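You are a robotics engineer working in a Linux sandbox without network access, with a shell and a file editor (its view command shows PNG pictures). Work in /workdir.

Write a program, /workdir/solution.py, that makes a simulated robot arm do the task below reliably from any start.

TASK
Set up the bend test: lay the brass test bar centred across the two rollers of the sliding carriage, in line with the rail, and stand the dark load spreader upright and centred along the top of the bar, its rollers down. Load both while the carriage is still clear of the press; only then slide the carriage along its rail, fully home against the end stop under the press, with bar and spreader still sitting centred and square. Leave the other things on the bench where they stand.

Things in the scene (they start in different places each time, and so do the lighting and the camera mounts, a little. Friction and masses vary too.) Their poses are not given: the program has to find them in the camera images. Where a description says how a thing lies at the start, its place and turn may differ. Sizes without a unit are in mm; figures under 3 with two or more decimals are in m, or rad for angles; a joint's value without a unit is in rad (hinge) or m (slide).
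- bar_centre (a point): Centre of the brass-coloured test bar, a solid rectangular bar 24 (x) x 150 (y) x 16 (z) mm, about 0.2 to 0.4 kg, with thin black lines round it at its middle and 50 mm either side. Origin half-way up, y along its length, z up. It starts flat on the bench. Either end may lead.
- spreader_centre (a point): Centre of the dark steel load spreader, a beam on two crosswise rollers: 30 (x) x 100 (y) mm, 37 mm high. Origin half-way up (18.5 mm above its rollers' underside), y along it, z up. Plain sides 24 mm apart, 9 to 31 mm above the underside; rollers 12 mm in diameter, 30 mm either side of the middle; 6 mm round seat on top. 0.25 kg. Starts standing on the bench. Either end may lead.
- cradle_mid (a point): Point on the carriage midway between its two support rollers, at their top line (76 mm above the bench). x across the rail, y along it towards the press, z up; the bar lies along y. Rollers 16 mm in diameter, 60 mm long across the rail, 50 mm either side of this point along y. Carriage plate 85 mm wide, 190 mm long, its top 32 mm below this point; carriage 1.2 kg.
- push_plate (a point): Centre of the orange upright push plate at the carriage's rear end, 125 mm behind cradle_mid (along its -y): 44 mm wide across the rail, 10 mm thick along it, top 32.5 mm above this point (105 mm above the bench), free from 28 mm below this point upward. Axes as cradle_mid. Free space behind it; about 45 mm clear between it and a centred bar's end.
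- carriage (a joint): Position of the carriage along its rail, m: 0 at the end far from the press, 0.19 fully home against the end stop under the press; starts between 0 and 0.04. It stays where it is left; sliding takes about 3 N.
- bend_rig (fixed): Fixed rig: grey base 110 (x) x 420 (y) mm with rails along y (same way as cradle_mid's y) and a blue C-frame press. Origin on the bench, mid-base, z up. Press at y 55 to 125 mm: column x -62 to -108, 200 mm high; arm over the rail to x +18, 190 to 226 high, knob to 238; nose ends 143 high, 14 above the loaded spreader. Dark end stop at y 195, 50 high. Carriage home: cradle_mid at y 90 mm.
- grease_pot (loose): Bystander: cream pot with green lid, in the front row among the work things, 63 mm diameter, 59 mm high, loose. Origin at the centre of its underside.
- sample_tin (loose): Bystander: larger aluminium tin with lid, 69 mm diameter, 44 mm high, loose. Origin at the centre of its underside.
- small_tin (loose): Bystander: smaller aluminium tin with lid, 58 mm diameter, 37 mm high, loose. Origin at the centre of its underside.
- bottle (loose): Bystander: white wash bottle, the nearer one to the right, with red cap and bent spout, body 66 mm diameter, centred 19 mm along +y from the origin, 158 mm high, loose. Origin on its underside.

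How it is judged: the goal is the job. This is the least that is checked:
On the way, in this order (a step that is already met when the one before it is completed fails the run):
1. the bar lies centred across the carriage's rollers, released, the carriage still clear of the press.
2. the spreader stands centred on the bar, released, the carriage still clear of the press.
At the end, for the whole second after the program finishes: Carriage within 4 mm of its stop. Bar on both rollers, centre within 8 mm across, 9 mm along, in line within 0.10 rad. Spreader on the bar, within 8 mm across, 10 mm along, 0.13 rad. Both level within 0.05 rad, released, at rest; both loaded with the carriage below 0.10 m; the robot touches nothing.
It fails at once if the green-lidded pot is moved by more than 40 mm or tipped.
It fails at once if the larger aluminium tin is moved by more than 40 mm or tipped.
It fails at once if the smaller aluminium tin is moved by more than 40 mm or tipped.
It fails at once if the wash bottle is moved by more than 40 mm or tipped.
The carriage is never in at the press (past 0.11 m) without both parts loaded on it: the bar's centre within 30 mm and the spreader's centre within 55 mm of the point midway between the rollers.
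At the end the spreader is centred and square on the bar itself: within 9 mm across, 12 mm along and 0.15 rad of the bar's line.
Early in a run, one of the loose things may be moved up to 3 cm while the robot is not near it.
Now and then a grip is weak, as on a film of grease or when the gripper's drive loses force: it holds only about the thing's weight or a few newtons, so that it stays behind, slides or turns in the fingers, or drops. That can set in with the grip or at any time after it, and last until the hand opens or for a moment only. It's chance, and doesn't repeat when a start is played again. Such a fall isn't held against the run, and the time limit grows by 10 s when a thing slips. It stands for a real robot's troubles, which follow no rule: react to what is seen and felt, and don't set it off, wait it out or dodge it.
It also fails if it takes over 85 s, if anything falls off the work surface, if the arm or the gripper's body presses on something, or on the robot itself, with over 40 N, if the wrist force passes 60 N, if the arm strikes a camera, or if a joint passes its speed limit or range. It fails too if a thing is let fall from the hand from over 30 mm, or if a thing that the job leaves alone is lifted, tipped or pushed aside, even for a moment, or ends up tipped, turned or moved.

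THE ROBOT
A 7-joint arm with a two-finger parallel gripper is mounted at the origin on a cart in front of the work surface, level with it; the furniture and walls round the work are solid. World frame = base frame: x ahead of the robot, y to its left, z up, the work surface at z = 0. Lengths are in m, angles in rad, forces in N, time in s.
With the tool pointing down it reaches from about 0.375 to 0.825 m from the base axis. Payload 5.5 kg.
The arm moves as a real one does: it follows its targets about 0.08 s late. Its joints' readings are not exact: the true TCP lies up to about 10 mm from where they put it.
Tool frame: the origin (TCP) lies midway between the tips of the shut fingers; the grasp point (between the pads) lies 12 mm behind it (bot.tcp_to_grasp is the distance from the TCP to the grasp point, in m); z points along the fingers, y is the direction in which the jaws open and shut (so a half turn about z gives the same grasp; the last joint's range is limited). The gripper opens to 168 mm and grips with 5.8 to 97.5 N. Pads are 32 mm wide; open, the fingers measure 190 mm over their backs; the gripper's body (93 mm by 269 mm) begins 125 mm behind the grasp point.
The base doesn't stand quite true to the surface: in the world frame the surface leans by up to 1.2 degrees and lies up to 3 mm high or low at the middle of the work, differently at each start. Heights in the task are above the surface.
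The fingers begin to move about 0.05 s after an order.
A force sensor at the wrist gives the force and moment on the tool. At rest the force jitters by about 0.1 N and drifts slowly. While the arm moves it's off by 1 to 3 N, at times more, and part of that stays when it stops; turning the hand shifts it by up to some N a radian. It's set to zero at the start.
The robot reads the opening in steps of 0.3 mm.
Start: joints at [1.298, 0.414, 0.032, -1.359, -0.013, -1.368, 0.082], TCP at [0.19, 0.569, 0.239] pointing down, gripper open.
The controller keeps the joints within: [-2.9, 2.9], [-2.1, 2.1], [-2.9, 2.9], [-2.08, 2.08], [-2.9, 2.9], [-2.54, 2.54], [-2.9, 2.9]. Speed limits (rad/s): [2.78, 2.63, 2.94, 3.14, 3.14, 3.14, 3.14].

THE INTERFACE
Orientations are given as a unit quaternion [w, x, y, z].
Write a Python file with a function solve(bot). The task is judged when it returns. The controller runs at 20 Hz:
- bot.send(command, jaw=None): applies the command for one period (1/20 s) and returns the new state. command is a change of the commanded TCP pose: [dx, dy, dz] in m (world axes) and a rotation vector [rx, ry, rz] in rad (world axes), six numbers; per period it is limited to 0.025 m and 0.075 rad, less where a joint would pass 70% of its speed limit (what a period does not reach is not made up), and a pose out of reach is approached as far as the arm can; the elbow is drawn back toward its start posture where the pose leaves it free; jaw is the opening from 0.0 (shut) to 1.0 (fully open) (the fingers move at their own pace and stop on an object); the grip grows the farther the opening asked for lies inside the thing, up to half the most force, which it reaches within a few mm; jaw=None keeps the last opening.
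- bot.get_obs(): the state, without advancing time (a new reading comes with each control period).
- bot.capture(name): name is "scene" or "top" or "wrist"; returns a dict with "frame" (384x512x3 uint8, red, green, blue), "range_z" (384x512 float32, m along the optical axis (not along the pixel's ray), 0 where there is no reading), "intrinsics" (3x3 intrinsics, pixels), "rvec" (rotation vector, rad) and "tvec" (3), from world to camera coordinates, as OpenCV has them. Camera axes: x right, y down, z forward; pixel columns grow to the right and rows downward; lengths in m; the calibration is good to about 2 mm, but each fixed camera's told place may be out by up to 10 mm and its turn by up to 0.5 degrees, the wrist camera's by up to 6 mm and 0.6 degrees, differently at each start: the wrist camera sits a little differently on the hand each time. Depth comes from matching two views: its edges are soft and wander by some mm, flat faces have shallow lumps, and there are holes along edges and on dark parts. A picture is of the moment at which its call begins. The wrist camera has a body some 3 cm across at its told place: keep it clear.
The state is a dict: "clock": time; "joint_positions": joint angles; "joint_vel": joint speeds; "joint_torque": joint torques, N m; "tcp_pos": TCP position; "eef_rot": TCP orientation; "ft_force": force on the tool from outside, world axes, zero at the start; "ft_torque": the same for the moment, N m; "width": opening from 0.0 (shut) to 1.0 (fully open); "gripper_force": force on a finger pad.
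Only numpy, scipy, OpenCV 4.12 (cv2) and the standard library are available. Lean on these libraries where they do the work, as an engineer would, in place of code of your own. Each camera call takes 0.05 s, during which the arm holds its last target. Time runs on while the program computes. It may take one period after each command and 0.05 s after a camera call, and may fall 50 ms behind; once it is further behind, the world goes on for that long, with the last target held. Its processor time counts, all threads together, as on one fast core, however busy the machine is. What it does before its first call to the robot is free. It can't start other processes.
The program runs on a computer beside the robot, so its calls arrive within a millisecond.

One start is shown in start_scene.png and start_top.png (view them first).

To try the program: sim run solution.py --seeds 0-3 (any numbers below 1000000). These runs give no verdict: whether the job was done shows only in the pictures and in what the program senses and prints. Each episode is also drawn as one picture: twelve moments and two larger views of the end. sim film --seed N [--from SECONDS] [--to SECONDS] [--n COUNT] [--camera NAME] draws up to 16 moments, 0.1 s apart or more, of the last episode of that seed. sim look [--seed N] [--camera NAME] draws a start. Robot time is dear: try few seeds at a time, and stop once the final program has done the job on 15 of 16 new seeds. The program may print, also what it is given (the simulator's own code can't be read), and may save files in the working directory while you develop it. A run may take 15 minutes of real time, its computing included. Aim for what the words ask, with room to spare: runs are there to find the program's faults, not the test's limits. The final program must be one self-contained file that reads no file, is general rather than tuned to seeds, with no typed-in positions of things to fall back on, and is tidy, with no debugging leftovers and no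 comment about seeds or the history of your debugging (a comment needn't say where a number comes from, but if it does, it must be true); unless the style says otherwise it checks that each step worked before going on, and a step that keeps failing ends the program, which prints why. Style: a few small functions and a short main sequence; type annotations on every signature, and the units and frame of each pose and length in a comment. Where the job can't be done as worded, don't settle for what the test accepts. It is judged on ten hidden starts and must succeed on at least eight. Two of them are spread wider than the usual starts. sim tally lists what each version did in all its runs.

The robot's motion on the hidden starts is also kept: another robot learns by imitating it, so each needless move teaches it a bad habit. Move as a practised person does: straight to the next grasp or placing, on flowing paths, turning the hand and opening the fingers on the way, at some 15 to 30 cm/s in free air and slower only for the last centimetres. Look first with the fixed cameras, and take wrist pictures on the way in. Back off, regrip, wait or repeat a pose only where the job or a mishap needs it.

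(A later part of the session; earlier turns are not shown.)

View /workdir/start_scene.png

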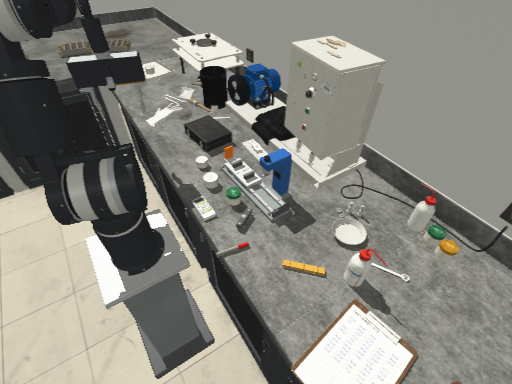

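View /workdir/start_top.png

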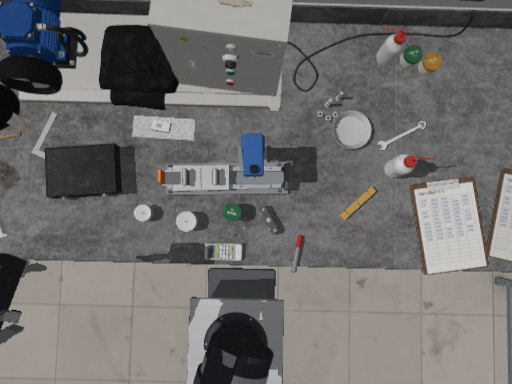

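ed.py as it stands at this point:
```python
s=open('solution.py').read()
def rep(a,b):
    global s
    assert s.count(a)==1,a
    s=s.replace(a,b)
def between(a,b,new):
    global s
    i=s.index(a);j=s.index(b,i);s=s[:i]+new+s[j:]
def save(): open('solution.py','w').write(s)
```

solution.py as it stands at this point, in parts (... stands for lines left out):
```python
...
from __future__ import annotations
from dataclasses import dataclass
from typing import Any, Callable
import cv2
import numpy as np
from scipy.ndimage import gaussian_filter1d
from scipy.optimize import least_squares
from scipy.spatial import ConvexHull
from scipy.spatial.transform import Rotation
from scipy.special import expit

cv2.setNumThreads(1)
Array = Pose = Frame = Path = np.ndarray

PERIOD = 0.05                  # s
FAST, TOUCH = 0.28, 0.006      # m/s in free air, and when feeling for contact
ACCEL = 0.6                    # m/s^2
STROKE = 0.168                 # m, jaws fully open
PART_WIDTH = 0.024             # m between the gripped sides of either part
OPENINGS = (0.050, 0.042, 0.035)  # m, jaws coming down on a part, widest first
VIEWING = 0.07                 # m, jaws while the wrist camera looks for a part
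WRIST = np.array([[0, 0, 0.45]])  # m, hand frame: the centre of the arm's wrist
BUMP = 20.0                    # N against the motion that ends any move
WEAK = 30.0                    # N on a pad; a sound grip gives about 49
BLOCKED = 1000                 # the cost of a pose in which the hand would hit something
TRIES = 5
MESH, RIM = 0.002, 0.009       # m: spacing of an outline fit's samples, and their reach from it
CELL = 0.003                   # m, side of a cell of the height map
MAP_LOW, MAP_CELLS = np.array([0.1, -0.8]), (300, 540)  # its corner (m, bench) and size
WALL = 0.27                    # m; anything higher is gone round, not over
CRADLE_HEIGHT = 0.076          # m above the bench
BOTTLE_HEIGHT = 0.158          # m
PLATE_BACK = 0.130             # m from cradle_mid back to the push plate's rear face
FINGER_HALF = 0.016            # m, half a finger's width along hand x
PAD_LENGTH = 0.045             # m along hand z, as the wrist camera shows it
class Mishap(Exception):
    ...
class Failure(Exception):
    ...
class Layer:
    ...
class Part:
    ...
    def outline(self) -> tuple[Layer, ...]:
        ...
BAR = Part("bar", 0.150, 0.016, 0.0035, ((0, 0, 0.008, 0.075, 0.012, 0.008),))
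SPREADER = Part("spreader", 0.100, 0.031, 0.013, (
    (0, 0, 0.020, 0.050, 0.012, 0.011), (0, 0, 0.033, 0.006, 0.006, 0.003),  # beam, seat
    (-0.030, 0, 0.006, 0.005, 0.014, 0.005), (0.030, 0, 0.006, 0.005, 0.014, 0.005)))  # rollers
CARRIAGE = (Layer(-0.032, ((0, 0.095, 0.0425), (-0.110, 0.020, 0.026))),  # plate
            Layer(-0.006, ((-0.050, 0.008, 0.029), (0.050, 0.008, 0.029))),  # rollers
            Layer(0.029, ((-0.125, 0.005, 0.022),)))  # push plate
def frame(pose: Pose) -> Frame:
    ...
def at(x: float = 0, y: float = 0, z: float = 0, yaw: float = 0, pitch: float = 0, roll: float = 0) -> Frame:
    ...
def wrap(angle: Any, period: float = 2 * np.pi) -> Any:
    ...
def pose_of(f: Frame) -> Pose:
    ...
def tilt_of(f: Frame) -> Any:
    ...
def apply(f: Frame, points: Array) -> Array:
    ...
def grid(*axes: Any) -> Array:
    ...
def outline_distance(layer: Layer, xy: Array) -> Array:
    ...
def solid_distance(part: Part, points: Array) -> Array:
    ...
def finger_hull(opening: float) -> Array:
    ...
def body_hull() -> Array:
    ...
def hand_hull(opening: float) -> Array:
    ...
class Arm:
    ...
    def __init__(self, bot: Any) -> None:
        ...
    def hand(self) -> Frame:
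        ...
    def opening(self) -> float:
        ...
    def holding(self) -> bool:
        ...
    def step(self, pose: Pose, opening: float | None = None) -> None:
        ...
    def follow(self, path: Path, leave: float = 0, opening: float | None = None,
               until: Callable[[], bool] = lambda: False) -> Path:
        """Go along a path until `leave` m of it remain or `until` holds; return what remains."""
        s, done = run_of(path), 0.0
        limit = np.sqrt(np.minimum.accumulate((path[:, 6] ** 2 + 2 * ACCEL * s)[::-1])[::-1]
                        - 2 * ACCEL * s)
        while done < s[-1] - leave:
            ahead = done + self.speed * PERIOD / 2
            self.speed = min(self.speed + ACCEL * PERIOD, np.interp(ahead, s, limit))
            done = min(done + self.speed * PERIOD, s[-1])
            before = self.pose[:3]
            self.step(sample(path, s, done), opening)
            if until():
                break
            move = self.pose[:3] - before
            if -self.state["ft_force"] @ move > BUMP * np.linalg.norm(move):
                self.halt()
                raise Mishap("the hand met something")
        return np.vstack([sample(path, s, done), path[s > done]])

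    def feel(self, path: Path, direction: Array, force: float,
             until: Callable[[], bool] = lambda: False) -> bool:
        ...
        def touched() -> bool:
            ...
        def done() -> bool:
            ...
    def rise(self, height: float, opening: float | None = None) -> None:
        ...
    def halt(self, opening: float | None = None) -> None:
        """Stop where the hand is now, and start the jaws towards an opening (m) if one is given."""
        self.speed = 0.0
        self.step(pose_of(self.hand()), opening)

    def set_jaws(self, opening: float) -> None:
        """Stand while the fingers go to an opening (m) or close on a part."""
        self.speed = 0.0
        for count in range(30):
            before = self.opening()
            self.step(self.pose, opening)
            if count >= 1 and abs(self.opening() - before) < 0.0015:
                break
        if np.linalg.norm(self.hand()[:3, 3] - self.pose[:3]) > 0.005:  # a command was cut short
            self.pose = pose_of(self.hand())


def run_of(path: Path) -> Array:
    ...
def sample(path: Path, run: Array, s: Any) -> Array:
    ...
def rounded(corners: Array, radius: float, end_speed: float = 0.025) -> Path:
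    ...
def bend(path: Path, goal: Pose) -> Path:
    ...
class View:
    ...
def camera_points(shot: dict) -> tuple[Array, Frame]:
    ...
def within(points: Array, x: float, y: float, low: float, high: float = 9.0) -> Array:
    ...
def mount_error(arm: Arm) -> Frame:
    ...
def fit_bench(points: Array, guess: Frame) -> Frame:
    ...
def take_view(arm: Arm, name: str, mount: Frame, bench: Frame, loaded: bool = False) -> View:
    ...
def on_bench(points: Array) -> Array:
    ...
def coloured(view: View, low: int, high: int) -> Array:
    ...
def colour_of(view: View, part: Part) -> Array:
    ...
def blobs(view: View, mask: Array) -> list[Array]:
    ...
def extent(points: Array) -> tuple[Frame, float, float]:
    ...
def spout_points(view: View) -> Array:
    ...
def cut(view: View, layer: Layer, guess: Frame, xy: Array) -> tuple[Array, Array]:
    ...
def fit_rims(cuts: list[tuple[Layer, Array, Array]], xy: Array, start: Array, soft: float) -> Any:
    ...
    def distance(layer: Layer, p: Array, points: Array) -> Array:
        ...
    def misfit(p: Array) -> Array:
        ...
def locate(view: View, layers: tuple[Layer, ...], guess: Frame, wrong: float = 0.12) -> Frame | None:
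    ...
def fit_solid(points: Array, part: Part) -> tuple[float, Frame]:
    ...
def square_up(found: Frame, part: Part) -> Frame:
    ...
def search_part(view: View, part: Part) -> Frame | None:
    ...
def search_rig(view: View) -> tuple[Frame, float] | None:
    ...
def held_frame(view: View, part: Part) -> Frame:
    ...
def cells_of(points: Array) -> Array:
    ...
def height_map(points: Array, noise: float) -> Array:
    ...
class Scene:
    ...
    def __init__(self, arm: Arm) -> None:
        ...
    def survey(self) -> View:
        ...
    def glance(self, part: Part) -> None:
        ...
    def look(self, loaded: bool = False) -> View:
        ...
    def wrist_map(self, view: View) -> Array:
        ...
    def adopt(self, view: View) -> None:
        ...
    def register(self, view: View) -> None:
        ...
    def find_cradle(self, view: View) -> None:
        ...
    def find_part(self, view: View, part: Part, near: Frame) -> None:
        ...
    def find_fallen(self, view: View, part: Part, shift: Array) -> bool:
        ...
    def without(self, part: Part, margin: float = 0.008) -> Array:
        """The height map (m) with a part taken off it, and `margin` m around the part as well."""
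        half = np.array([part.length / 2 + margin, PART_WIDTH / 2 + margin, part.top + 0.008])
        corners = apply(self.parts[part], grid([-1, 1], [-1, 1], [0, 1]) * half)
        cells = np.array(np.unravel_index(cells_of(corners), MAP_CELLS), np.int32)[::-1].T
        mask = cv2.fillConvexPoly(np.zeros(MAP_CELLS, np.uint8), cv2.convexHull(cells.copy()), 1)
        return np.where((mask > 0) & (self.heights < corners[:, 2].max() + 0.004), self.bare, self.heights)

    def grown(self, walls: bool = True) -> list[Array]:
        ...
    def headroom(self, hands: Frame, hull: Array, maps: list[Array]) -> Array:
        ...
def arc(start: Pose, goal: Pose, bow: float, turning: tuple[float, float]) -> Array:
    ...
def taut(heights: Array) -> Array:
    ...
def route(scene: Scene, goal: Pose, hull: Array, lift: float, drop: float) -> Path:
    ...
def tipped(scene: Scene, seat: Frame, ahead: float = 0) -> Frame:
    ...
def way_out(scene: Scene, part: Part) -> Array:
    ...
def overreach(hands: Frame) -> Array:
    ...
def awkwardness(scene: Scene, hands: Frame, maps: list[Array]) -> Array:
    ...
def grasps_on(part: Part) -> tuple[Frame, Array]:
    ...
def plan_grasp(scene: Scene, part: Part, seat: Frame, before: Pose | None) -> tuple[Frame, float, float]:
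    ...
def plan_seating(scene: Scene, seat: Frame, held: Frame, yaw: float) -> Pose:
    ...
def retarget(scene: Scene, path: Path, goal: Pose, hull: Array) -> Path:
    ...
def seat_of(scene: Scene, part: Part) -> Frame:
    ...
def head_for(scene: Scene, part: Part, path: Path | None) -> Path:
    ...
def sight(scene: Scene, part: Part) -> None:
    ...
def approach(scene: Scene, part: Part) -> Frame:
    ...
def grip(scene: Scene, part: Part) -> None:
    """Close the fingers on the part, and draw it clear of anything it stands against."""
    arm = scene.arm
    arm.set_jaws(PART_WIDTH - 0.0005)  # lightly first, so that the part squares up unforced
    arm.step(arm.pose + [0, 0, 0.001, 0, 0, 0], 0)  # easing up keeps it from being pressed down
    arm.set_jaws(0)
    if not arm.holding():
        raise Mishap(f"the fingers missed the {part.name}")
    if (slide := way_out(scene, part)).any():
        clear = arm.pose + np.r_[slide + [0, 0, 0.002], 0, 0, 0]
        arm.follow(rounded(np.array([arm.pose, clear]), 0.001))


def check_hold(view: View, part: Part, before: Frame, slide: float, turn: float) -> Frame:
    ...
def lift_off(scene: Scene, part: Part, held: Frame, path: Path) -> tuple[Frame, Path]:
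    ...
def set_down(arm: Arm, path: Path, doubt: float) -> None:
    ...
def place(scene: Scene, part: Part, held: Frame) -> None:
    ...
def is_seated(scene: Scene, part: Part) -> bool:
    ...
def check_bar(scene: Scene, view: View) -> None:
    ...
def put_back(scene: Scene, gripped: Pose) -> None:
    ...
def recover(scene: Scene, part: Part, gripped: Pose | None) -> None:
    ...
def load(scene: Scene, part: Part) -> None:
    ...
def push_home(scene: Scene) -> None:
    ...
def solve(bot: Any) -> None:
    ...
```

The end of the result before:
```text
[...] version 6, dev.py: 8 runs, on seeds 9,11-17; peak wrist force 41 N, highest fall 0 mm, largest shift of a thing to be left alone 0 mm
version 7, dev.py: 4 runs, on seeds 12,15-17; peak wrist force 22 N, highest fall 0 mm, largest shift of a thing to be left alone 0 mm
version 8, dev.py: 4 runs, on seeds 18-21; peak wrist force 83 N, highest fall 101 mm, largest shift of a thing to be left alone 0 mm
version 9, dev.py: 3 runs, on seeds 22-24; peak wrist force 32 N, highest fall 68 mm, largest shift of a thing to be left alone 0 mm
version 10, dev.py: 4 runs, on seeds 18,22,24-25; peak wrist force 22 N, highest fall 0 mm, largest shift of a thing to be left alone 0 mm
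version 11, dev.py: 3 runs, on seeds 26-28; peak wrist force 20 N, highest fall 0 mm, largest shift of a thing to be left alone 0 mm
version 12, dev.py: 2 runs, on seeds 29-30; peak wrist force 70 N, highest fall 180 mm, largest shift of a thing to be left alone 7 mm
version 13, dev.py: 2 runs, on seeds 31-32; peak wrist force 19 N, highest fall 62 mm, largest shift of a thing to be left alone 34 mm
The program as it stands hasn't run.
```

```bash
cd /workdir && cat > i3.py <<'E'

def inject(s,c,j):
    t=s.log[-1][2]['clock'] if s.log else 0
    if s.log and t>7.0 and not hasattr(s,'saved') and s.log[-1][2]['ft_force'][2]>8:
        s.saved=1;pickle.dump((s.log,s.shots),open('data/hit29.pkl','wb'));print('saved',t)
    return c,(0.155 if 5.94<t<6.09 and j==0 else j)
_wrapf('square_up',lambda a,r:(_p(a[0]),_p(r)))
_wrapf('locate',lambda a,r:None if r is None else _p(r))
_wrapf('fit_bench',lambda a,r:_p(r))
E
python3 mkdev.py i3.py; sim run dev.py --seeds 29 | grep -v "printed\|route\|way_out"
```

```text
seed 29: stopped at 7.75 s: the force at the wrist passed 60 N (7.75 s)
  peaks (forces smoothed over 0.04 s; joint_speed as a share of its limit): {'wrist_N': 70.0, 'joint_speed': 0.32}
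      [0.00] fit_bench 0.0 0.0 -8.8 | 0.000 0.005 -0.021
      [0.00] locate 583.3 19.0 76.0 | -1.602 0.000 0.000
      [0.00] plan_grasp ('bar', '0.0 0.0 3.5 | 3.142 0.000 0.000', 0.05, 1.4, 'shift', [0.0, 0.0])
      [2.50] fit_bench 0.0 0.0 -9.0 | 0.000 0.005 -0.021
      [2.50] locate 425.5 -272.2 0.0 | 2.777 0.000 0.000
      [2.50] plan_grasp ('bar', '0.0 0.0 3.5 | 3.142 0.000 0.000', 0.05, 0.7, 'shift', [0.0, 0.0])
      [3.90] fit_bench 0.0 0.0 -1.3 | 0.000 0.009 -0.015
      [3.90] locate 422.8 -270.1 0.0 | 2.746 0.000 0.000
      [3.90] plan_grasp ('bar', '0.0 0.0 3.5 | 3.142 0.000 0.000', 0.05, 1.0, 'shift', [0.0, 3.0])
      [5.65] fit_bench 0.0 0.0 -1.2 | 0.000 0.009 -0.014
      [5.65] held_frame -0.5 0.0 -2.4 | 0.000 -0.001 0.000
    the bar has dropped
      [6.55] fit_bench 0.0 0.0 -1.4 | 0.000 0.009 -0.015
      [6.55] square_up ('429.7 -222.4 -0.1 | -0.575 -0.000 0.002', '429.7 -222.4 -0.1 | -0.575 -0.000 0.000')
      [6.55] plan_grasp ('bar', '0.0 0.0 3.5 | 0.000 0.000 0.000', 0.05, 0.5, 'shift', [0.0, 3.0])
      [6.75] fit_bench 0.0 0.0 -1.4 | -0.000 0.009 -0.015
      [6.75] locate 429.7 -222.2 -0.1 | -0.559 -0.000 -0.000
      [6.75] plan_grasp ('bar', '0.0 0.0 3.5 | 0.000 0.000 0.000', 0.05, 0.7, 'shift', [0.0, 3.0])
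seed 29 drawn, picture: /workdir/pics/film_51_29.png
1 run
```

```bash
cd /workdir && cat > i3.py <<'E'

def inject(s,c,j):
    t=s.log[-1][2]['clock'] if s.log else 0
    if t>5.8:
        o=s.log[-1][2];cmd=s.p0+sum(x[0][:3] for x in s.log)
        print('%.2f'%t,(cmd*1e3).round(1),(o['tcp_pos']*1e3).round(1),o['ft_force'].round(1),round(o['width']*168,1),flush=True)
    if not s.log: s.p0=np.array(s.b.get_obs()['tcp_pos'])
    return c,(0.155 if 5.94<t<6.09 and j==0 else j)
_wrapf('retarget',lambda a,r:(r[-1,:3]*1e3).round(1))
E
python3 mkdev.py i3.py; sim run dev.py --seeds 29 | grep -v "printed\|route\|way_out"
```

```text
seed 29: stopped at 7.75 s: the force at the wrist passed 60 N (7.75 s)
  peaks (forces smoothed over 0.04 s; joint_speed as a share of its limit): {'wrist_N': 68.18, 'joint_speed': 0.32}
      [0.00] plan_grasp ('bar', '0.0 0.0 3.5 | 3.142 0.000 0.000', 0.05, 1.4, 'shift', [0.0, 0.0])
      [2.50] plan_grasp ('bar', '0.0 0.0 3.5 | 3.142 0.000 0.000', 0.05, 0.7, 'shift', [0.0, 0.0])
      [2.50] retarget [ 425.9 -272.5   -2. ]
      [3.90] plan_grasp ('bar', '0.0 0.0 3.5 | 3.142 0.000 0.000', 0.05, 0.9, 'shift', [0.0, 0.0])
      [3.90] retarget [ 422.8 -270.     2.5]
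      [5.65] held_frame 0.1 0.0 -2.4 | 0.000 -0.001 0.000
    5.85 [ 422.6 -260.1   81.8] [ 420.9 -265.9   63.3] [-1.  -2.1 -4.3] 23.8
    5.90 [ 422.6 -252.9   90.7] [ 420.5 -262.6   74.6] [-1.1 -1.8 -3.2] 23.8
    5.95 [ 422.6 -245.    97.7] [ 421.6 -257.6   85.9] [ 0.8 -1.3 -1.1] 23.8
    6.00 [ 422.8 -236.7  103.8] [ 422.8 -250.6   95.4] [-1.9 -1.7 -2.5] 23.8
    the bar has dropped
    6.05 [ 423.2 -228.5  109.5] [ 424.6 -242.7  103.5] [-0.3  1.   1.6] 25.1
    6.10 [ 423.2 -228.5  109.5] [ 426.6 -234.5  110.2] [-1.   2.7  1.8] 25.7
    6.15 [ 423.2 -228.5  109.5] [ 428.6 -229.1  114.1] [1.1 3.4 1.6] 30.3
    6.20 [ 423.2 -228.5  109.5] [ 428.8 -228.2  115.1] [0.7 0.1 1.5] 33.4
    6.25 [ 423.2 -228.5  109.5] [ 427.5 -228.7  114.5] [-0.2 -1.   0.7] 34.4
    6.30 [ 423.2 -228.5  111. ] [ 425.9 -229.   113.4] [-0.3 -0.7 -0.6] 34.7
    6.35 [ 423.2 -228.5  114. ] [ 424.4 -229.1  112.8] [-0.  -0.4 -0.3] 35.0
    6.40 [ 423.2 -228.5  118.5] [ 422.2 -228.7  112.7] [ 1.6 -1.2 -1.5] 35.0
    6.45 [ 423.2 -228.5  124.5] [ 419.4 -227.9  114. ] [-0.6 -0.8 -3.2] 35.0
    6.50 [ 423.2 -228.5  132. ] [ 418.  -227.4  118. ] [-1.4 -0.6 -2.4] 35.0
      [6.55] plan_grasp ('bar', '0.0 0.0 3.5 | 0.000 0.000 0.000', 0.05, 0.5, 'shift', [0.0, 0.0])
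    6.55 [ 423.2 -228.5  141. ] [ 418.3 -227.5  125. ] [ 0.4 -0.3 -2.6] 35.0
    6.65 [ 424.1 -226.1  143. ] [ 422.6 -228.8  140.6] [ 1.6 -1.3  1.9] 35.0
    6.70 [ 424.7 -224.5  131.4] [ 424.2 -228.8  143.9] [-1.7  0.1  5.7] 39.6
      [6.75] plan_grasp ('bar', '0.0 0.0 3.5 | 0.000 0.000 0.000', 0.05, 0.8, 'shift', [-3.0, 3.0])
      [6.75] retarget [ 430.6 -222.6    1.4]
    6.75 [ 425.2 -223.3  118. ] [ 425.9 -227.9  141.7] [-2.  -0.3  6.3] 48.6
    6.85 [ 425.5 -222.6  104.1] [ 426.6 -224.2  123.3] [-1.3  1.9  0.8] 65.9
    6.90 [ 425.8 -222.3   90.1] [ 426.7 -223.1  113.2] [-0.3  1.2  2.1] 63.8
    6.95 [ 426.1 -222.3   76.2] [ 427.7 -223.   100.8] [1.4 0.8 2.4] 56.3
    7.00 [ 426.2 -222.4   63.4] [ 427.6 -222.7   86.6] [0.5 0.1 1. ] 52.3
    7.05 [ 426.3 -222.4   52. ] [ 426.7 -222.2   72.3] [0.6 0.1 0.2] 50.8
    7.10 [ 426.4 -222.4   42.1] [ 425.7 -221.8   59. ] [-0.  -0.1 -1.1] 50.2
    7.15 [ 426.4 -222.4   33.7] [ 425.  -221.7   47.6] [ 0.5 -0.1 -1.3] 50.2
    7.20 [ 426.4 -222.4   26.7] [ 424.6 -221.8   38. ] [ 0.4 -0.5 -1.4] 50.2
    7.25 [ 426.4 -222.4   20.8] [ 424.5 -221.9   30.2] [-1.  -0.  -1.2] 50.2
    7.30 [ 426.4 -222.4   15.8] [ 424.6 -222.    23.8] [-1.  -0.1 -1.1] 50.2
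    7.35 [ 426.4 -222.4   11.6] [ 425.2 -222.2   18.6] [ 0.3 -0.3 -0.4] 50.2
    7.40 [ 426.4 -222.4    8.1] [ 425.8 -222.2   14.2] [0.6 0.3 0.2] 50.2
    7.45 [ 426.4 -222.4    5.1] [ 426.2 -222.3   10.5] [ 0.3 -0.  -0.6] 50.2
    7.50 [ 426.4 -222.4    2.6] [ 426.4 -222.3    7.4] [-0.2 -1.   0.2] 50.2
    7.55 [ 426.4 -222.4    0.5] [ 426.6 -222.3    4.8] [ 0.2  0.1 -0. ] 50.2
    7.60 [ 426.4 -222.4   -1.3] [ 426.7 -222.3    2.5] [-0.1 -0.8 -0.1] 50.2
    7.65 [ 426.4 -222.4   -2.8] [ 426.8 -222.3    0.6] [-0.4 -0.9 -0.5] 50.2
    7.70 [ 426.4 -222.4   -3.6] [ 426.8 -222.2   -1.1] [-0.7 -1.5 -0. ] 50.2
seed 29 drawn, picture: /workdir/pics/film_52_29.png
1 run
```

```bash
cd /workdir && cat > ds.py <<'E'
import pickle,glob,os,numpy as np
lim=np.array([2.78,2.63,2.94,3.14,3.14,3.14,3.14])
for f in sorted(glob.glob('data/r*.pkl'),key=os.path.getmtime):
    log,sh=pickle.load(open(f,'rb'))
    if not log: continue
    t=np.array([o['clock'] for c,j,o in log]);g=np.array([o['gripper_force'] for c,j,o in log]);P=np.array([o['tcp_pos'] for c,j,o in log]);C=np.array([c for c,j,o in log])
    V=abs(np.array([o['joint_vel'] for c,j,o in log]))/lim
    cmd=sh[0][1]['tcp_pos']+np.cumsum(C[:,:3],0)
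    on=[i for i in range(1,len(t)) if g[i]>40 and g[i-1]<=40]
    i,k=np.unravel_index(V.argmax(),V.shape)
    print(f[5:-4],'maxcmd %.1f %.3f'%(np.linalg.norm(C[:,:3],axis=1).max()*1e3,np.linalg.norm(C[:,3:],axis=1).max()),'v %.2f j%d t%.1f'%(V.max(),k+1,t[i]),[round(float(np.linalg.norm(P[i]-cmd[i])*1e3),1) for i in on])
E
python3 ds.py
```

```text
r215684387 maxcmd 14.0 0.030 v 0.30 j7 t10.8 [0.6, 0.7]
r215788362 maxcmd 27.3 0.031 v 0.30 j7 t7.4 [1.8]
r215792747 maxcmd 25.9 0.054 v 0.70 j7 t7.8 [0.9]
r215811695 maxcmd 14.0 0.026 v 0.30 j7 t14.1 [0.4, 0.6]
r215816350 maxcmd 14.0 0.050 v 0.35 j7 t10.3 [0.3, 0.7]
r215849467 maxcmd 14.0 0.049 v 0.34 j7 t8.9 [0.5, 0.7]
r215860238 maxcmd 14.0 0.033 v 0.27 j7 t2.4 [0.5, 0.5]
r216269533 maxcmd 14.0 0.022 v 0.33 j7 t2.1 [0.6]
r216275578 maxcmd 14.0 0.047 v 0.24 j1 t3.5 [0.6, 0.8]
r216277973 maxcmd 14.0 0.047 v 0.61 j7 t7.2 [1.4, 2.5]
r216282346 maxcmd 14.0 0.030 v 0.30 j7 t7.5 [1.6, 0.9]
r216479399 maxcmd 13.9 0.041 v 0.27 j7 t1.2 [0.6, 1.1]
r216486825 maxcmd 14.0 0.029 v 0.39 j4 t6.2 [0.4, 0.9]
r216490944 maxcmd 14.0 0.051 v 0.29 j7 t2.5 [0.6, 1.2]
r216492165 maxcmd 14.0 0.040 v 0.30 j7 t16.4 [0.6, 1.5]
r216528861 maxcmd 14.0 0.017 v 0.41 j4 t10.8 [0.6, 0.9]
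r216544048 maxcmd 14.0 0.015 v 0.46 j4 t10.2 [0.8, 1.1]
r216556343 maxcmd 14.0 0.028 v 0.30 j7 t13.7 [0.5, 0.6, 0.6, 0.3]
r216857596 maxcmd 13.8 0.035 v 0.21 j7 t2.3 [0.4, 0.9]
r216859262 maxcmd 13.8 0.028 v 0.30 j7 t7.9 [0.5, 0.3]
r216870132 maxcmd 13.8 0.052 v 0.33 j7 t6.5 [1.3, 0.9]
r216871614 maxcmd 13.9 0.021 v 0.26 j7 t1.6 [0.6, 0.6, 0.7]
r216954793 maxcmd 14.0 0.050 v 0.25 j7 t11.1 [1.4, 1.3, 4.4]
r216975324 maxcmd 14.0 0.032 v 0.25 j4 t18.9 [1.8, 0.7, 0.7]
r216977328 maxcmd 14.0 0.048 v 0.30 j7 t4.0 [0.6, 0.6, 0.6]
r217029032 maxcmd 13.9 0.050 v 0.26 j7 t4.7 [0.5, 0.6, 0.6, 0.5, 0.6]
r217047581 maxcmd 14.0 0.027 v 0.30 j7 t16.1 [0.5, 0.8, 1.2]
r217228100 maxcmd 13.9 0.050 v 0.35 j7 t9.8 [0.5, 0.5]
r217229853 maxcmd 14.0 0.056 v 0.35 j7 t20.9 [1.1, 1.2]
r217235185 maxcmd 13.9 0.053 v 0.36 j7 t5.6 [1.2, 0.5]
r217238255 maxcmd 14.0 0.056 v 0.38 j7 t13.1 [1.1, 1.3]
r217508896 maxcmd 14.0 0.041 v 0.29 j7 t10.6 [1.4, 0.6]
r217524332 maxcmd 14.0 0.037 v 0.62 j7 t7.2 [0.9, 1.7]
r217558329 maxcmd 17.6 0.041 v 0.28 j7 t12.3 [1.0, 0.6, 0.5, 0.6]
r217628037 maxcmd 13.8 0.034 v 0.24 j1 t3.5 [1.4]
r217705343 maxcmd 13.9 0.048 v 0.35 j7 t7.2 [1.0, 0.7]
r217721527 maxcmd 14.0 0.055 v 0.35 j7 t18.1 [2.0, 0.4, 0.5]
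```

```bash
cd /workdir && python3 - <<'E'
import pickle,numpy as np
np.set_printoptions(precision=2,suppress=True,linewidth=170)
for tag in ['r217524332','r216277973']:
  log,sh=pickle.load(open(f'data/{tag}.pkl','rb'))
  for c,j,o in log:
    if 6.6<o['clock']<7.7: print('%.2f'%o['clock'],c[:3]*1e3,c[3:]*20,np.array(o['joint_vel']),np.array(o['joint_positions']))
  print()
E
```

```text
6.65 [6.89 4.45 6.37] [-0.01 -0.   -0.67] [ 0.81 -0.36 -0.24 -0.08 -0.19  0.33  1.3 ] [-0.6   0.39 -0.3  -1.89  0.74 -0.77 -1.52]
6.70 [6.81 4.64 6.27] [-0.01 -0.   -0.67] [ 0.85 -0.32 -0.25 -0.1  -0.23  0.34  1.37] [-0.56  0.38 -0.32 -1.9   0.73 -0.76 -1.46]
6.75 [6.7  4.81 6.25] [-0.01 -0.   -0.67] [ 0.89 -0.28 -0.27 -0.08 -0.28  0.35  1.43] [-0.51  0.36 -0.33 -1.9   0.71 -0.74 -1.39]
6.80 [6.59 4.98 6.24] [-0.01 -0.   -0.67] [ 0.93 -0.25 -0.3  -0.06 -0.34  0.35  1.51] [-0.47  0.35 -0.34 -1.91  0.7  -0.72 -1.31]
6.85 [6.47 5.14 6.24] [-0.01 -0.   -0.67] [ 0.97 -0.23 -0.33 -0.04 -0.4   0.35  1.58] [-0.42  0.34 -0.36 -1.91  0.68 -0.7  -1.24]
6.90 [6.34 5.31 6.23] [-0.01 -0.   -0.67] [ 1.03 -0.21 -0.37 -0.02 -0.46  0.34  1.65] [-0.37  0.32 -0.38 -1.91  0.66 -0.69 -1.16]
6.95 [6.21 5.47 6.23] [-0.01 -0.   -0.67] [ 1.08 -0.18 -0.4  -0.   -0.53  0.32  1.72] [-0.32  0.31 -0.4  -1.91  0.63 -0.67 -1.07]
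7.00 [6.08 5.62 6.23] [-0.01 -0.   -0.67] [ 1.13 -0.15 -0.44 -0.   -0.58  0.29  1.78] [-0.26  0.31 -0.42 -1.91  0.6  -0.66 -0.98]
7.05 [5.94 5.77 6.23] [-0.01 -0.   -0.67] [ 1.18 -0.12 -0.49  0.   -0.63  0.26  1.84] [-0.2   0.3  -0.44 -1.91  0.57 -0.64 -0.89]
7.10 [5.81 5.92 6.23] [-0.01 -0.   -0.67] [ 1.23 -0.08 -0.53  0.03 -0.67  0.22  1.89] [-0.14  0.3  -0.47 -1.91  0.54 -0.63 -0.8 ]
7.15 [5.66 6.06 6.22] [-0.01 -0.   -0.67] [ 1.27 -0.03 -0.57  0.08 -0.7   0.18  1.92] [-0.08  0.29 -0.49 -1.91  0.51 -0.62 -0.7 ]
7.20 [5.51 6.2  6.22] [-0.01 -0.   -0.67] [ 1.3   0.   -0.61  0.12 -0.72  0.13  1.94] [-0.02  0.29 -0.52 -1.9   0.47 -0.61 -0.61]
7.25 [5.37 6.33 6.22] [-0.01 -0.   -0.67] [ 1.32  0.02 -0.64  0.15 -0.71  0.07  1.94] [ 0.05  0.29 -0.56 -1.89  0.44 -0.61 -0.51]
7.30 [5.22 6.47 6.22] [-0.01 -0.   -0.67] [ 1.32  0.07 -0.67  0.18 -0.69  0.01  1.91] [ 0.11  0.29 -0.59 -1.89  0.4  -0.61 -0.41]
7.35 [5.06 6.59 6.22] [-0.01 -0.   -0.67] [ 1.3   0.13 -0.68  0.21 -0.65 -0.    1.87] [ 0.18  0.3  -0.62 -1.88  0.37 -0.61 -0.32]
7.40 [4.9  6.71 6.21] [-0.01 -0.   -0.67] [ 1.26  0.18 -0.68  0.24 -0.61 -0.03  1.82] [ 0.24  0.31 -0.66 -1.86  0.34 -0.61 -0.23]
7.45 [4.74 6.84 6.21] [-0.01 -0.   -0.67] [ 1.21  0.23 -0.66  0.27 -0.56 -0.17  1.76] [ 0.31  0.32 -0.69 -1.85  0.31 -0.61 -0.14]
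7.50 [4.58 6.95 6.21] [-0.01  0.   -0.67] [ 1.14  0.27 -0.63  0.29 -0.5  -0.24  1.69] [ 0.37  0.33 -0.72 -1.84  0.28 -0.62 -0.05]
7.55 [4.41 7.06 6.21] [-0.01  0.   -0.67] [ 1.06  0.29 -0.58  0.32 -0.45 -0.29  1.62] [ 0.42  0.34 -0.75 -1.82  0.26 -0.63  0.03]
7.60 [4.25 7.17 6.21] [-0.01  0.   -0.67] [ 0.98  0.31 -0.53  0.35 -0.4  -0.34  1.55] [ 0.47  0.36 -0.78 -1.81  0.23 -0.65  0.11]
7.65 [4.08 7.27 6.2 ] [-0.01  0.   -0.67] [ 0.88  0.31 -0.47  0.37 -0.36 -0.39  1.48] [ 0.52  0.37 -0.8  -1.79  0.22 -0.67  0.19]

6.65 [4.   5.51 5.15] [-0.02 -0.   -0.89] [ 0.66 -0.33 -0.18 -0.19 -0.25  0.25  1.48] [-0.52  0.29 -0.23 -1.81  0.4  -0.92 -1.17]
6.70 [3.98 5.53 5.15] [-0.02  0.   -0.89] [ 0.68 -0.32 -0.18 -0.17 -0.3   0.25  1.54] [-0.49  0.28 -0.24 -1.82  0.39 -0.91 -1.1 ]
6.75 [3.95 5.55 5.14] [-0.02  0.   -0.89] [ 0.71 -0.3  -0.18 -0.16 -0.35  0.23  1.6 ] [-0.46  0.26 -0.25 -1.83  0.37 -0.9  -1.02]
6.80 [3.93 5.58 5.14] [-0.02  0.   -0.89] [ 0.73 -0.29 -0.18 -0.14 -0.4   0.21  1.65] [-0.42  0.25 -0.26 -1.83  0.35 -0.89 -0.94]
6.85 [3.91 5.6  5.14] [-0.02  0.   -0.89] [ 0.75 -0.28 -0.17 -0.12 -0.45  0.19  1.71] [-0.38  0.23 -0.27 -1.84  0.33 -0.88 -0.85]
6.90 [3.89 5.63 5.14] [-0.02  0.   -0.89] [ 0.77 -0.26 -0.16 -0.1  -0.5   0.17  1.76] [-0.34  0.22 -0.28 -1.85  0.31 -0.87 -0.76]
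6.95 [3.87 5.65 5.14] [-0.02  0.   -0.89] [ 0.77 -0.24 -0.15 -0.08 -0.54  0.14  1.81] [-0.31  0.21 -0.29 -1.85  0.28 -0.86 -0.68]
7.00 [3.85 5.68 5.13] [-0.02  0.01 -0.89] [ 0.78 -0.22 -0.14 -0.06 -0.58  0.1   1.84] [-0.27  0.2  -0.29 -1.85  0.25 -0.85 -0.58]
7.05 [3.83 5.71 5.13] [-0.02  0.01 -0.89] [ 0.77 -0.2  -0.13 -0.03 -0.61  0.07  1.87] [-0.23  0.18 -0.3  -1.86  0.22 -0.85 -0.49]
7.10 [3.81 5.74 5.13] [-0.02  0.01 -0.89] [ 0.76 -0.17 -0.11 -0.01 -0.63  0.02  1.89] [-0.19  0.18 -0.31 -1.86  0.19 -0.85 -0.4 ]
7.15 [3.79 5.77 5.12] [-0.02  0.01 -0.89] [ 0.75 -0.15 -0.09 -0.   -0.65 -0.    1.9 ] [-0.15  0.17 -0.31 -1.86  0.16 -0.85 -0.3 ]
7.20 [3.77 5.8  5.12] [-0.02  0.01 -0.89] [ 0.73 -0.13 -0.07  0.   -0.65  0.    1.9 ] [-0.12  0.16 -0.31 -1.86  0.13 -0.85 -0.21]
7.25 [3.75 5.83 5.12] [-0.02  0.01 -0.89] [ 0.7  -0.1  -0.05  0.03 -0.65 -0.07  1.89] [-0.08  0.15 -0.32 -1.86  0.09 -0.85 -0.11]
7.30 [3.73 5.86 5.11] [-0.02  0.01 -0.89] [ 0.67 -0.08 -0.03  0.09 -0.63 -0.17  1.86] [-0.05  0.15 -0.32 -1.85  0.06 -0.85 -0.02]
7.35 [3.7  5.9  5.11] [-0.02  0.01 -0.89] [ 0.63 -0.05 -0.01  0.13 -0.61 -0.22  1.83] [-0.01  0.15 -0.32 -1.85  0.03 -0.86  0.08]
7.40 [3.68 5.93 5.1 ] [-0.02  0.01 -0.89] [ 0.6  -0.02  0.    0.17 -0.58 -0.26  1.79] [ 0.02  0.14 -0.32 -1.84  0.   -0.88  0.17]
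7.45 [3.66 5.96 5.1 ] [-0.01  0.01 -0.88] [ 0.56  0.   -0.    0.2  -0.54 -0.31  1.74] [ 0.05  0.14 -0.32 -1.83 -0.03 -0.89  0.25]
7.50 [3.64 6.   5.09] [-0.01  0.01 -0.88] [ 0.52  0.    0.01  0.23 -0.5  -0.35  1.69] [ 0.07  0.14 -0.32 -1.82 -0.05 -0.91  0.34]
7.55 [3.62 6.04 5.06] [-0.01  0.01 -0.88] [ 0.48  0.02  0.04  0.26 -0.46 -0.39  1.63] [ 0.1   0.14 -0.32 -1.81 -0.08 -0.92  0.42]
7.60 [3.6  6.09 4.99] [-0.01  0.01 -0.88] [ 0.44  0.06  0.07  0.3  -0.42 -0.42  1.57] [ 0.12  0.15 -0.32 -1.79 -0.1  -0.94  0.5 ]
7.65 [3.59 6.15 4.85] [-0.01  0.01 -0.89] [ 0.41  0.1   0.1   0.33 -0.37 -0.45  1.52] [ 0.14  0.15 -0.31 -1.78 -0.12 -0.97  0.58]
```

```bash
cd /workdir && cat > rp32.py <<'E'
import pickle,numpy as np,cv2,solution as S
log,shots=pickle.load(open('data/r217705343.pkl','rb'))
class B:
    i=0;k=0
    def get_obs(s):
        return s.o
    def send(s,c,j=None):
        s.o=log[s.i][2];s.i+=1;return s.o
    def capture(s,n):
        c=shots[s.k];assert c[0]==n;s.k+=1;return c[2]
b=B();b.o=shots[0][1]
tv=S.take_view
def tv2(*a,**k):
    b.o=shots[b.k][1];return tv(*a,**k)
S.take_view=tv2
pg=S.plan_grasp
def pg2(scene,part,seat,before):
    r=pg(scene,part,seat,before);print(b.o['clock'],r[2])
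    if r[2]>1000:
        maps,(g,c)=scene.grown(),S.grasps_on(part);hands=scene.bench@scene.parts[part]@g
        A=S.awkwardness(scene,hands,maps);F=scene.headroom(hands,S.finger_hull(0.035),maps[:4])
        for i in range(len(g)):
            p=S.pose_of(g[i])
            if abs(p[4])<.01 or abs(p[4])>.4: print((p[0]*1e3).round(),p[3:5].round(2),A[i].round(),(F[:,i]*1e3).round())
        im=(scene.heights.clip(0,.1)*2550).astype(np.uint8);c=np.unravel_index(S.cells_of(scene.parts[part][:3,3]),S.MAP_CELLS)
        im[c]=255;cv2.imwrite('a.png',cv2.resize(im[max(c[0]-70,0):c[0]+70,c[1]-70:c[1]+70][::-1,::-1],None,fx=5,fy=5,interpolation=0));raise SystemExit
    return r
S.plan_grasp=pg2
S.solve(b)
E
python3 rp32.py
```

View /workdir/a.png

```text
0.05 1.1419248158741226
1.9 1.1629474186600097
the grip on the bar is weak
4.45 0.6659509329752253
4.5 0.848735292779087
the bar has dropped
8.1 18.298327839132593
9.35 1016.1387410579631
0.0 [0. 0.] 0.0 [-56. -57. -57. -57.]
0.0 [0.   0.45] 0.0 [-55. -56. -56. -56.]
0.0 [ 0.   -0.45] 0.0 [-56. -56. -57. -57.]
0.0 [-3.14  0.  ] 0.0 [-56. -57. -57. -57.]
0.0 [-3.14  0.45] 0.0 [-56. -56. -57. -57.]
0.0 [-3.14 -0.45] 0.0 [-55. -56. -56. -56.]
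11.0 [0. 0.] 0.0 [-56. -56. -57. -57.]
11.0 [0.   0.45] 0.0 [-52. -53. -55. -56.]
11.0 [ 0.   -0.45] 0.0 [-55. -56. -56. -57.]
11.0 [-3.14  0.  ] 0.0 [-56. -56. -57. -57.]
11.0 [-3.14  0.45] 0.0 [-55. -56. -56. -57.]
11.0 [-3.14 -0.45] 0.0 [-52. -53. -55. -56.]
-11.0 [-6.28  0.  ] 0.0 [-56. -57. -57. -57.]
-11.0 [-6.28  0.45] 0.0 [-55. -55. -56. -56.]
-11.0 [-6.28 -0.45] 0.0 [-55. -56. -56. -57.]
-11.0 [-3.14  0.  ] 0.0 [-56. -57. -57. -57.]
-11.0 [-3.14  0.45] 0.0 [-55. -56. -56. -57.]
-11.0 [-3.14 -0.45] 0.0 [-55. -55. -56. -56.]
21.0 [0. 0.] 0.0 [-56. -56. -56. -56.]
21.0 [0.   0.45] 0.0 [-46. -48. -50. -53.]
21.0 [ 0.   -0.45] 0.0 [-55. -55. -56. -56.]
21.0 [-3.14  0.  ] 0.0 [-56. -56. -56. -56.]
21.0 [-3.14  0.45] 0.0 [-55. -55. -56. -56.]
21.0 [-3.14 -0.45] 0.0 [-46. -48. -50. -53.]
-21.0 [-6.28  0.  ] 0.0 [-56. -57. -57. -57.]
-21.0 [-6.28  0.45] 0.0 [-56. -56. -57. -57.]
-21.0 [-6.28 -0.45] 5.0 [-54. -55. -57. -57.]
-21.0 [-3.14  0.  ] 0.0 [-56. -57. -57. -57.]
-21.0 [-3.14  0.45] 1.0 [-54. -55. -57. -57.]
-21.0 [-3.14 -0.45] 0.0 [-56. -56. -57. -57.]
32.0 [0. 0.] 0.0 [-56. -56. -56. -56.]
32.0 [0.   0.45] 0.0 [-41. -43. -45. -46.]
32.0 [ 0.   -0.45] 0.0 [-55. -56. -56. -56.]
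32.0 [-3.14  0.  ] 0.0 [-56. -56. -56. -56.]
32.0 [-3.14  0.45] 0.0 [-55. -56. -56. -56.]
32.0 [-3.14 -0.45] 0.0 [-41. -43. -45. -46.]
-32.0 [-6.28  0.  ] 0.0 [-55. -57. -57. -57.]
-32.0 [-6.28  0.45] 0.0 [-55. -56. -57. -57.]
-32.0 [-6.28 -0.45] 65.0 [-52. -55. -56. -56.]
-32.0 [-3.14  0.  ] 0.0 [-55. -57. -57. -57.]
-32.0 [-3.14  0.45] 5.0 [-52. -55. -56. -56.]
-32.0 [-3.14 -0.45] 0.0 [-55. -56. -57. -57.]
```

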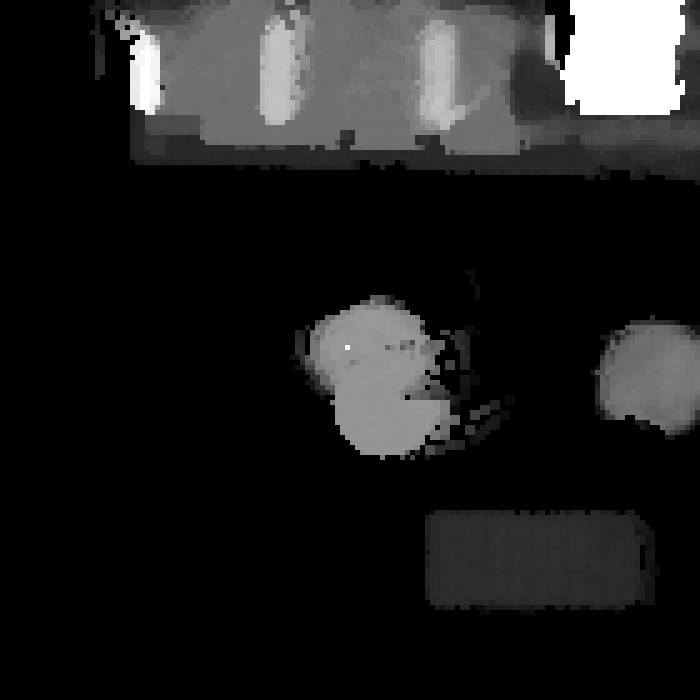

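```bash
cd /workdir && cp solution.py old2.py && python3 - <<'E'
from ed import *
rep('''            self.speed = min(self.speed + ACCEL * PERIOD, np.interp(ahead, s, limit))
''','''            spare = np.clip((JOINT_PACE - np.abs(self.state["joint_vel"]).max()) / 0.9, -0.5, 1)
            self.speed = min(self.speed + spare * ACCEL * PERIOD, np.interp(ahead, s, limit))
''')
rep('''STROKE = 0.168 ''','''JOINT_PACE = 1.65              # rad/s at which the hand stops gaining speed
STROKE = 0.168 ''')
rep('''        self.speed = 0.0
        self.step(pose_of(self.hand()), opening)
''','''        self.speed, lag = 0.0, pose_of(self.hand()) - self.pose
        periods = max(1, np.linalg.norm(lag[:3]) / 0.024, np.abs(lag[3:]).sum() / 0.07)
        self.step(self.pose + lag / periods, opening)  # no more than one command may hold
''')
rep('''                break
        if np.linalg.norm(self.hand()[:3, 3] - self.pose[:3]) > 0.005:  # a command was cut short
            self.pose = pose_of(self.hand())
''','''                break
''')
rep('''    arm.set_jaws(0)
    if not arm.holding():''','''    arm.set_jaws(0)
    if np.linalg.norm(arm.hand()[:3, 3] - arm.pose[:3]) > 0.005:  # at rest, so a command was cut short
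        arm.pose = pose_of(arm.hand())
    if not arm.holding():''')
rep('''        return np.where((mask > 0) & (self.heights < corners[:, 2].max() + 0.004), self.bare, self.heights)
''','''        under = self.bare * (self.bare < self.heights + 0.01)  # less anything that has since gone
        return np.where((mask > 0) & (self.heights < corners[:, 2].max() + 0.004), under, self.heights)
''')
save()
E
cat > i3.py <<'E'

def inject(s,c,j):
    t=s.log[-1][2]['clock'] if s.log else 0
    return c,(0.155 if 5.94<t<6.09 and j==0 else j)
E
python3 mkdev.py i3.py; sim run dev.py --seeds 29 | grep -v "printed\|route\|way_out"; python3 mkdev.py i2.py; sim run dev.py --seeds 26 | grep -v "printed\|route\|way_out";python3 mkdev.py i1.py; sim run dev.py --seeds 33 | grep -v "printed\|route\|way_out"; python3 ds.py | tail -3
```

```text
seed 29: ran (29.05 s)
  peaks (forces smoothed over 0.04 s; joint_speed as a share of its limit): {'wrist_N': 18.17, 'joint_speed': 0.35}
      [0.00] plan_grasp ('bar', '0.0 0.0 3.5 | 3.142 0.000 0.000', 0.05, 1.4, 'shift', [0.0, 0.0])
      [2.50] plan_grasp ('bar', '0.0 0.0 3.5 | 3.142 0.000 0.000', 0.05, 0.7, 'shift', [0.0, 0.0])
      [3.90] plan_grasp ('bar', '0.0 0.0 3.5 | 3.142 0.000 0.000', 0.05, 1.0, 'shift', [0.0, 3.0])
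      [5.65] held_frame -0.5 0.0 -2.4 | 0.000 -0.001 0.000
    the bar has dropped
      [6.55] plan_grasp ('bar', '0.0 0.0 3.5 | 0.000 0.000 0.000', 0.05, 0.5, 'shift', [0.0, 3.0])
      [6.75] plan_grasp ('bar', '0.0 0.0 3.5 | 0.000 0.000 0.000', 0.05, 0.7, 'shift', [0.0, 3.0])
      [8.50] held_frame -1.0 0.0 -3.4 | 0.000 0.001 0.000
      [10.20] held_frame -0.6 0.0 -3.4 | 0.000 0.001 0.000
    bar: -0.7 mm along, -1.1 mm across, 0.003 rad off
      [12.30] plan_grasp ('spreader', '0.0 0.0 13.0 | 3.142 0.000 0.000', 0.05, 0.5, 'shift', [0.2, -1.9])
      [14.30] plan_grasp ('spreader', '0.0 0.0 13.0 | 3.142 0.000 0.000', 0.05, 0.5, 'shift', [0.2, -1.9])
    the grip on the spreader is weak
      [16.70] plan_grasp ('spreader', '0.0 0.0 13.0 | 3.142 0.000 0.000', 0.05, 0.3, 'shift', [0.2, -1.9])
      [16.70] plan_grasp ('spreader', '0.0 0.0 13.0 | 3.142 0.000 0.000', 0.05, 0.3, 'shift', [0.2, -1.9])
      [18.40] held_frame -0.5 0.0 -13.1 | 0.000 -0.000 0.000
      [20.45] held_frame 0.4 0.0 -13.1 | 0.000 -0.001 0.000
    spreader: -0.8 mm along, -0.8 mm across, -0.004 rad off
    carriage: home, +1.6 mm from where the stop was expected
    mingrip 11.921960413455963
    end 27.75
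    log r218122742
seed 29 drawn, picture: /workdir/pics/film_53_29.png
1 run
seed 26: ran (18.45 s)
  peaks (forces smoothed over 0.04 s; joint_speed as a share of its limit): {'wrist_N': 7.29, 'joint_speed': 0.58}
      [0.00] plan_grasp ('bar', '0.0 0.0 10.5 | 3.142 -0.450 0.000', 0.05, 3.6, 'shift', [0.0, 0.0])
      [3.15] plan_grasp ('bar', '0.0 0.0 10.5 | 3.142 -0.450 0.000', 0.05, 3.3, 'shift', [0.0, 0.0])
      [4.55] plan_grasp ('bar', '0.0 0.0 10.5 | 3.142 -0.450 0.000', 0.05, 3.4, 'shift', [9.0, 0.0])
      [6.30] held_frame -3.7 0.0 -9.1 | 0.000 0.453 0.000
      [9.45] held_frame -2.9 0.0 -9.5 | 0.000 0.454 0.000
    bar: -2.2 mm along, 1.1 mm across, -0.001 rad off
      [11.70] plan_grasp ('spreader', '0.0 0.0 13.0 | 3.142 0.000 0.000', 0.05, 0.7, 'shift', [7.3, -7.3])
      [13.65] plan_grasp ('spreader', '0.0 0.0 13.0 | 3.142 0.000 0.000', 0.05, 0.5, 'shift', [7.3, -7.3])
      [15.40] held_frame 0.0 0.0 -11.1 | 0.000 0.003 0.000
    INJECT drop 16.5 [ 0.501 -0.043  0.2  ]
    the spreader has dropped
    stopped: the spreader has toppled over
    mingrip 15.886939465999603
    end 17.1
    log r218186165
seed 26 drawn, picture: /workdir/pics/film_54_26.png
1 run
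seed 33: ran (8.8 s)
  peaks (forces smoothed over 0.04 s; joint_speed as a share of its limit): {'wrist_N': 14.01, 'joint_speed': 0.21}
      [0.00] plan_grasp ('bar', '0.0 0.0 3.5 | 0.000 0.000 0.000', 0.05, 0.2, 'shift', [0.0, 0.0])
      [2.65] plan_grasp ('bar', '0.0 0.0 3.5 | 0.000 0.000 0.000', 0.05, 0.2, 'shift', [0.0, 0.0])
      [4.00] plan_grasp ('bar', '0.0 0.0 3.5 | 0.000 0.000 0.000', 0.05, 0.2, 'shift', [-3.0, 3.0])
      [5.80] held_frame -0.7 0.0 -2.5 | 0.000 0.002 0.000
    INJECT drop 6.85 [ 0.49  -0.071  0.206]
    the bar has dropped
    stopped: the bar has toppled over
    mingrip 18.312172293663025
    end 7.45
    log r218231883
seed 33 drawn, picture: /workdir/pics/film_55_33.png
1 run
r218122742 maxcmd 14.0 0.039 v 0.35 j7 t9.1 [1.7, 0.9, 1.3, 1.1]
r218186165 maxcmd 14.0 0.037 v 0.58 j7 t7.1 [0.9, 1.7]
r218231883 maxcmd 13.9 0.007 v 0.21 j7 t2.5 [1.6]
```

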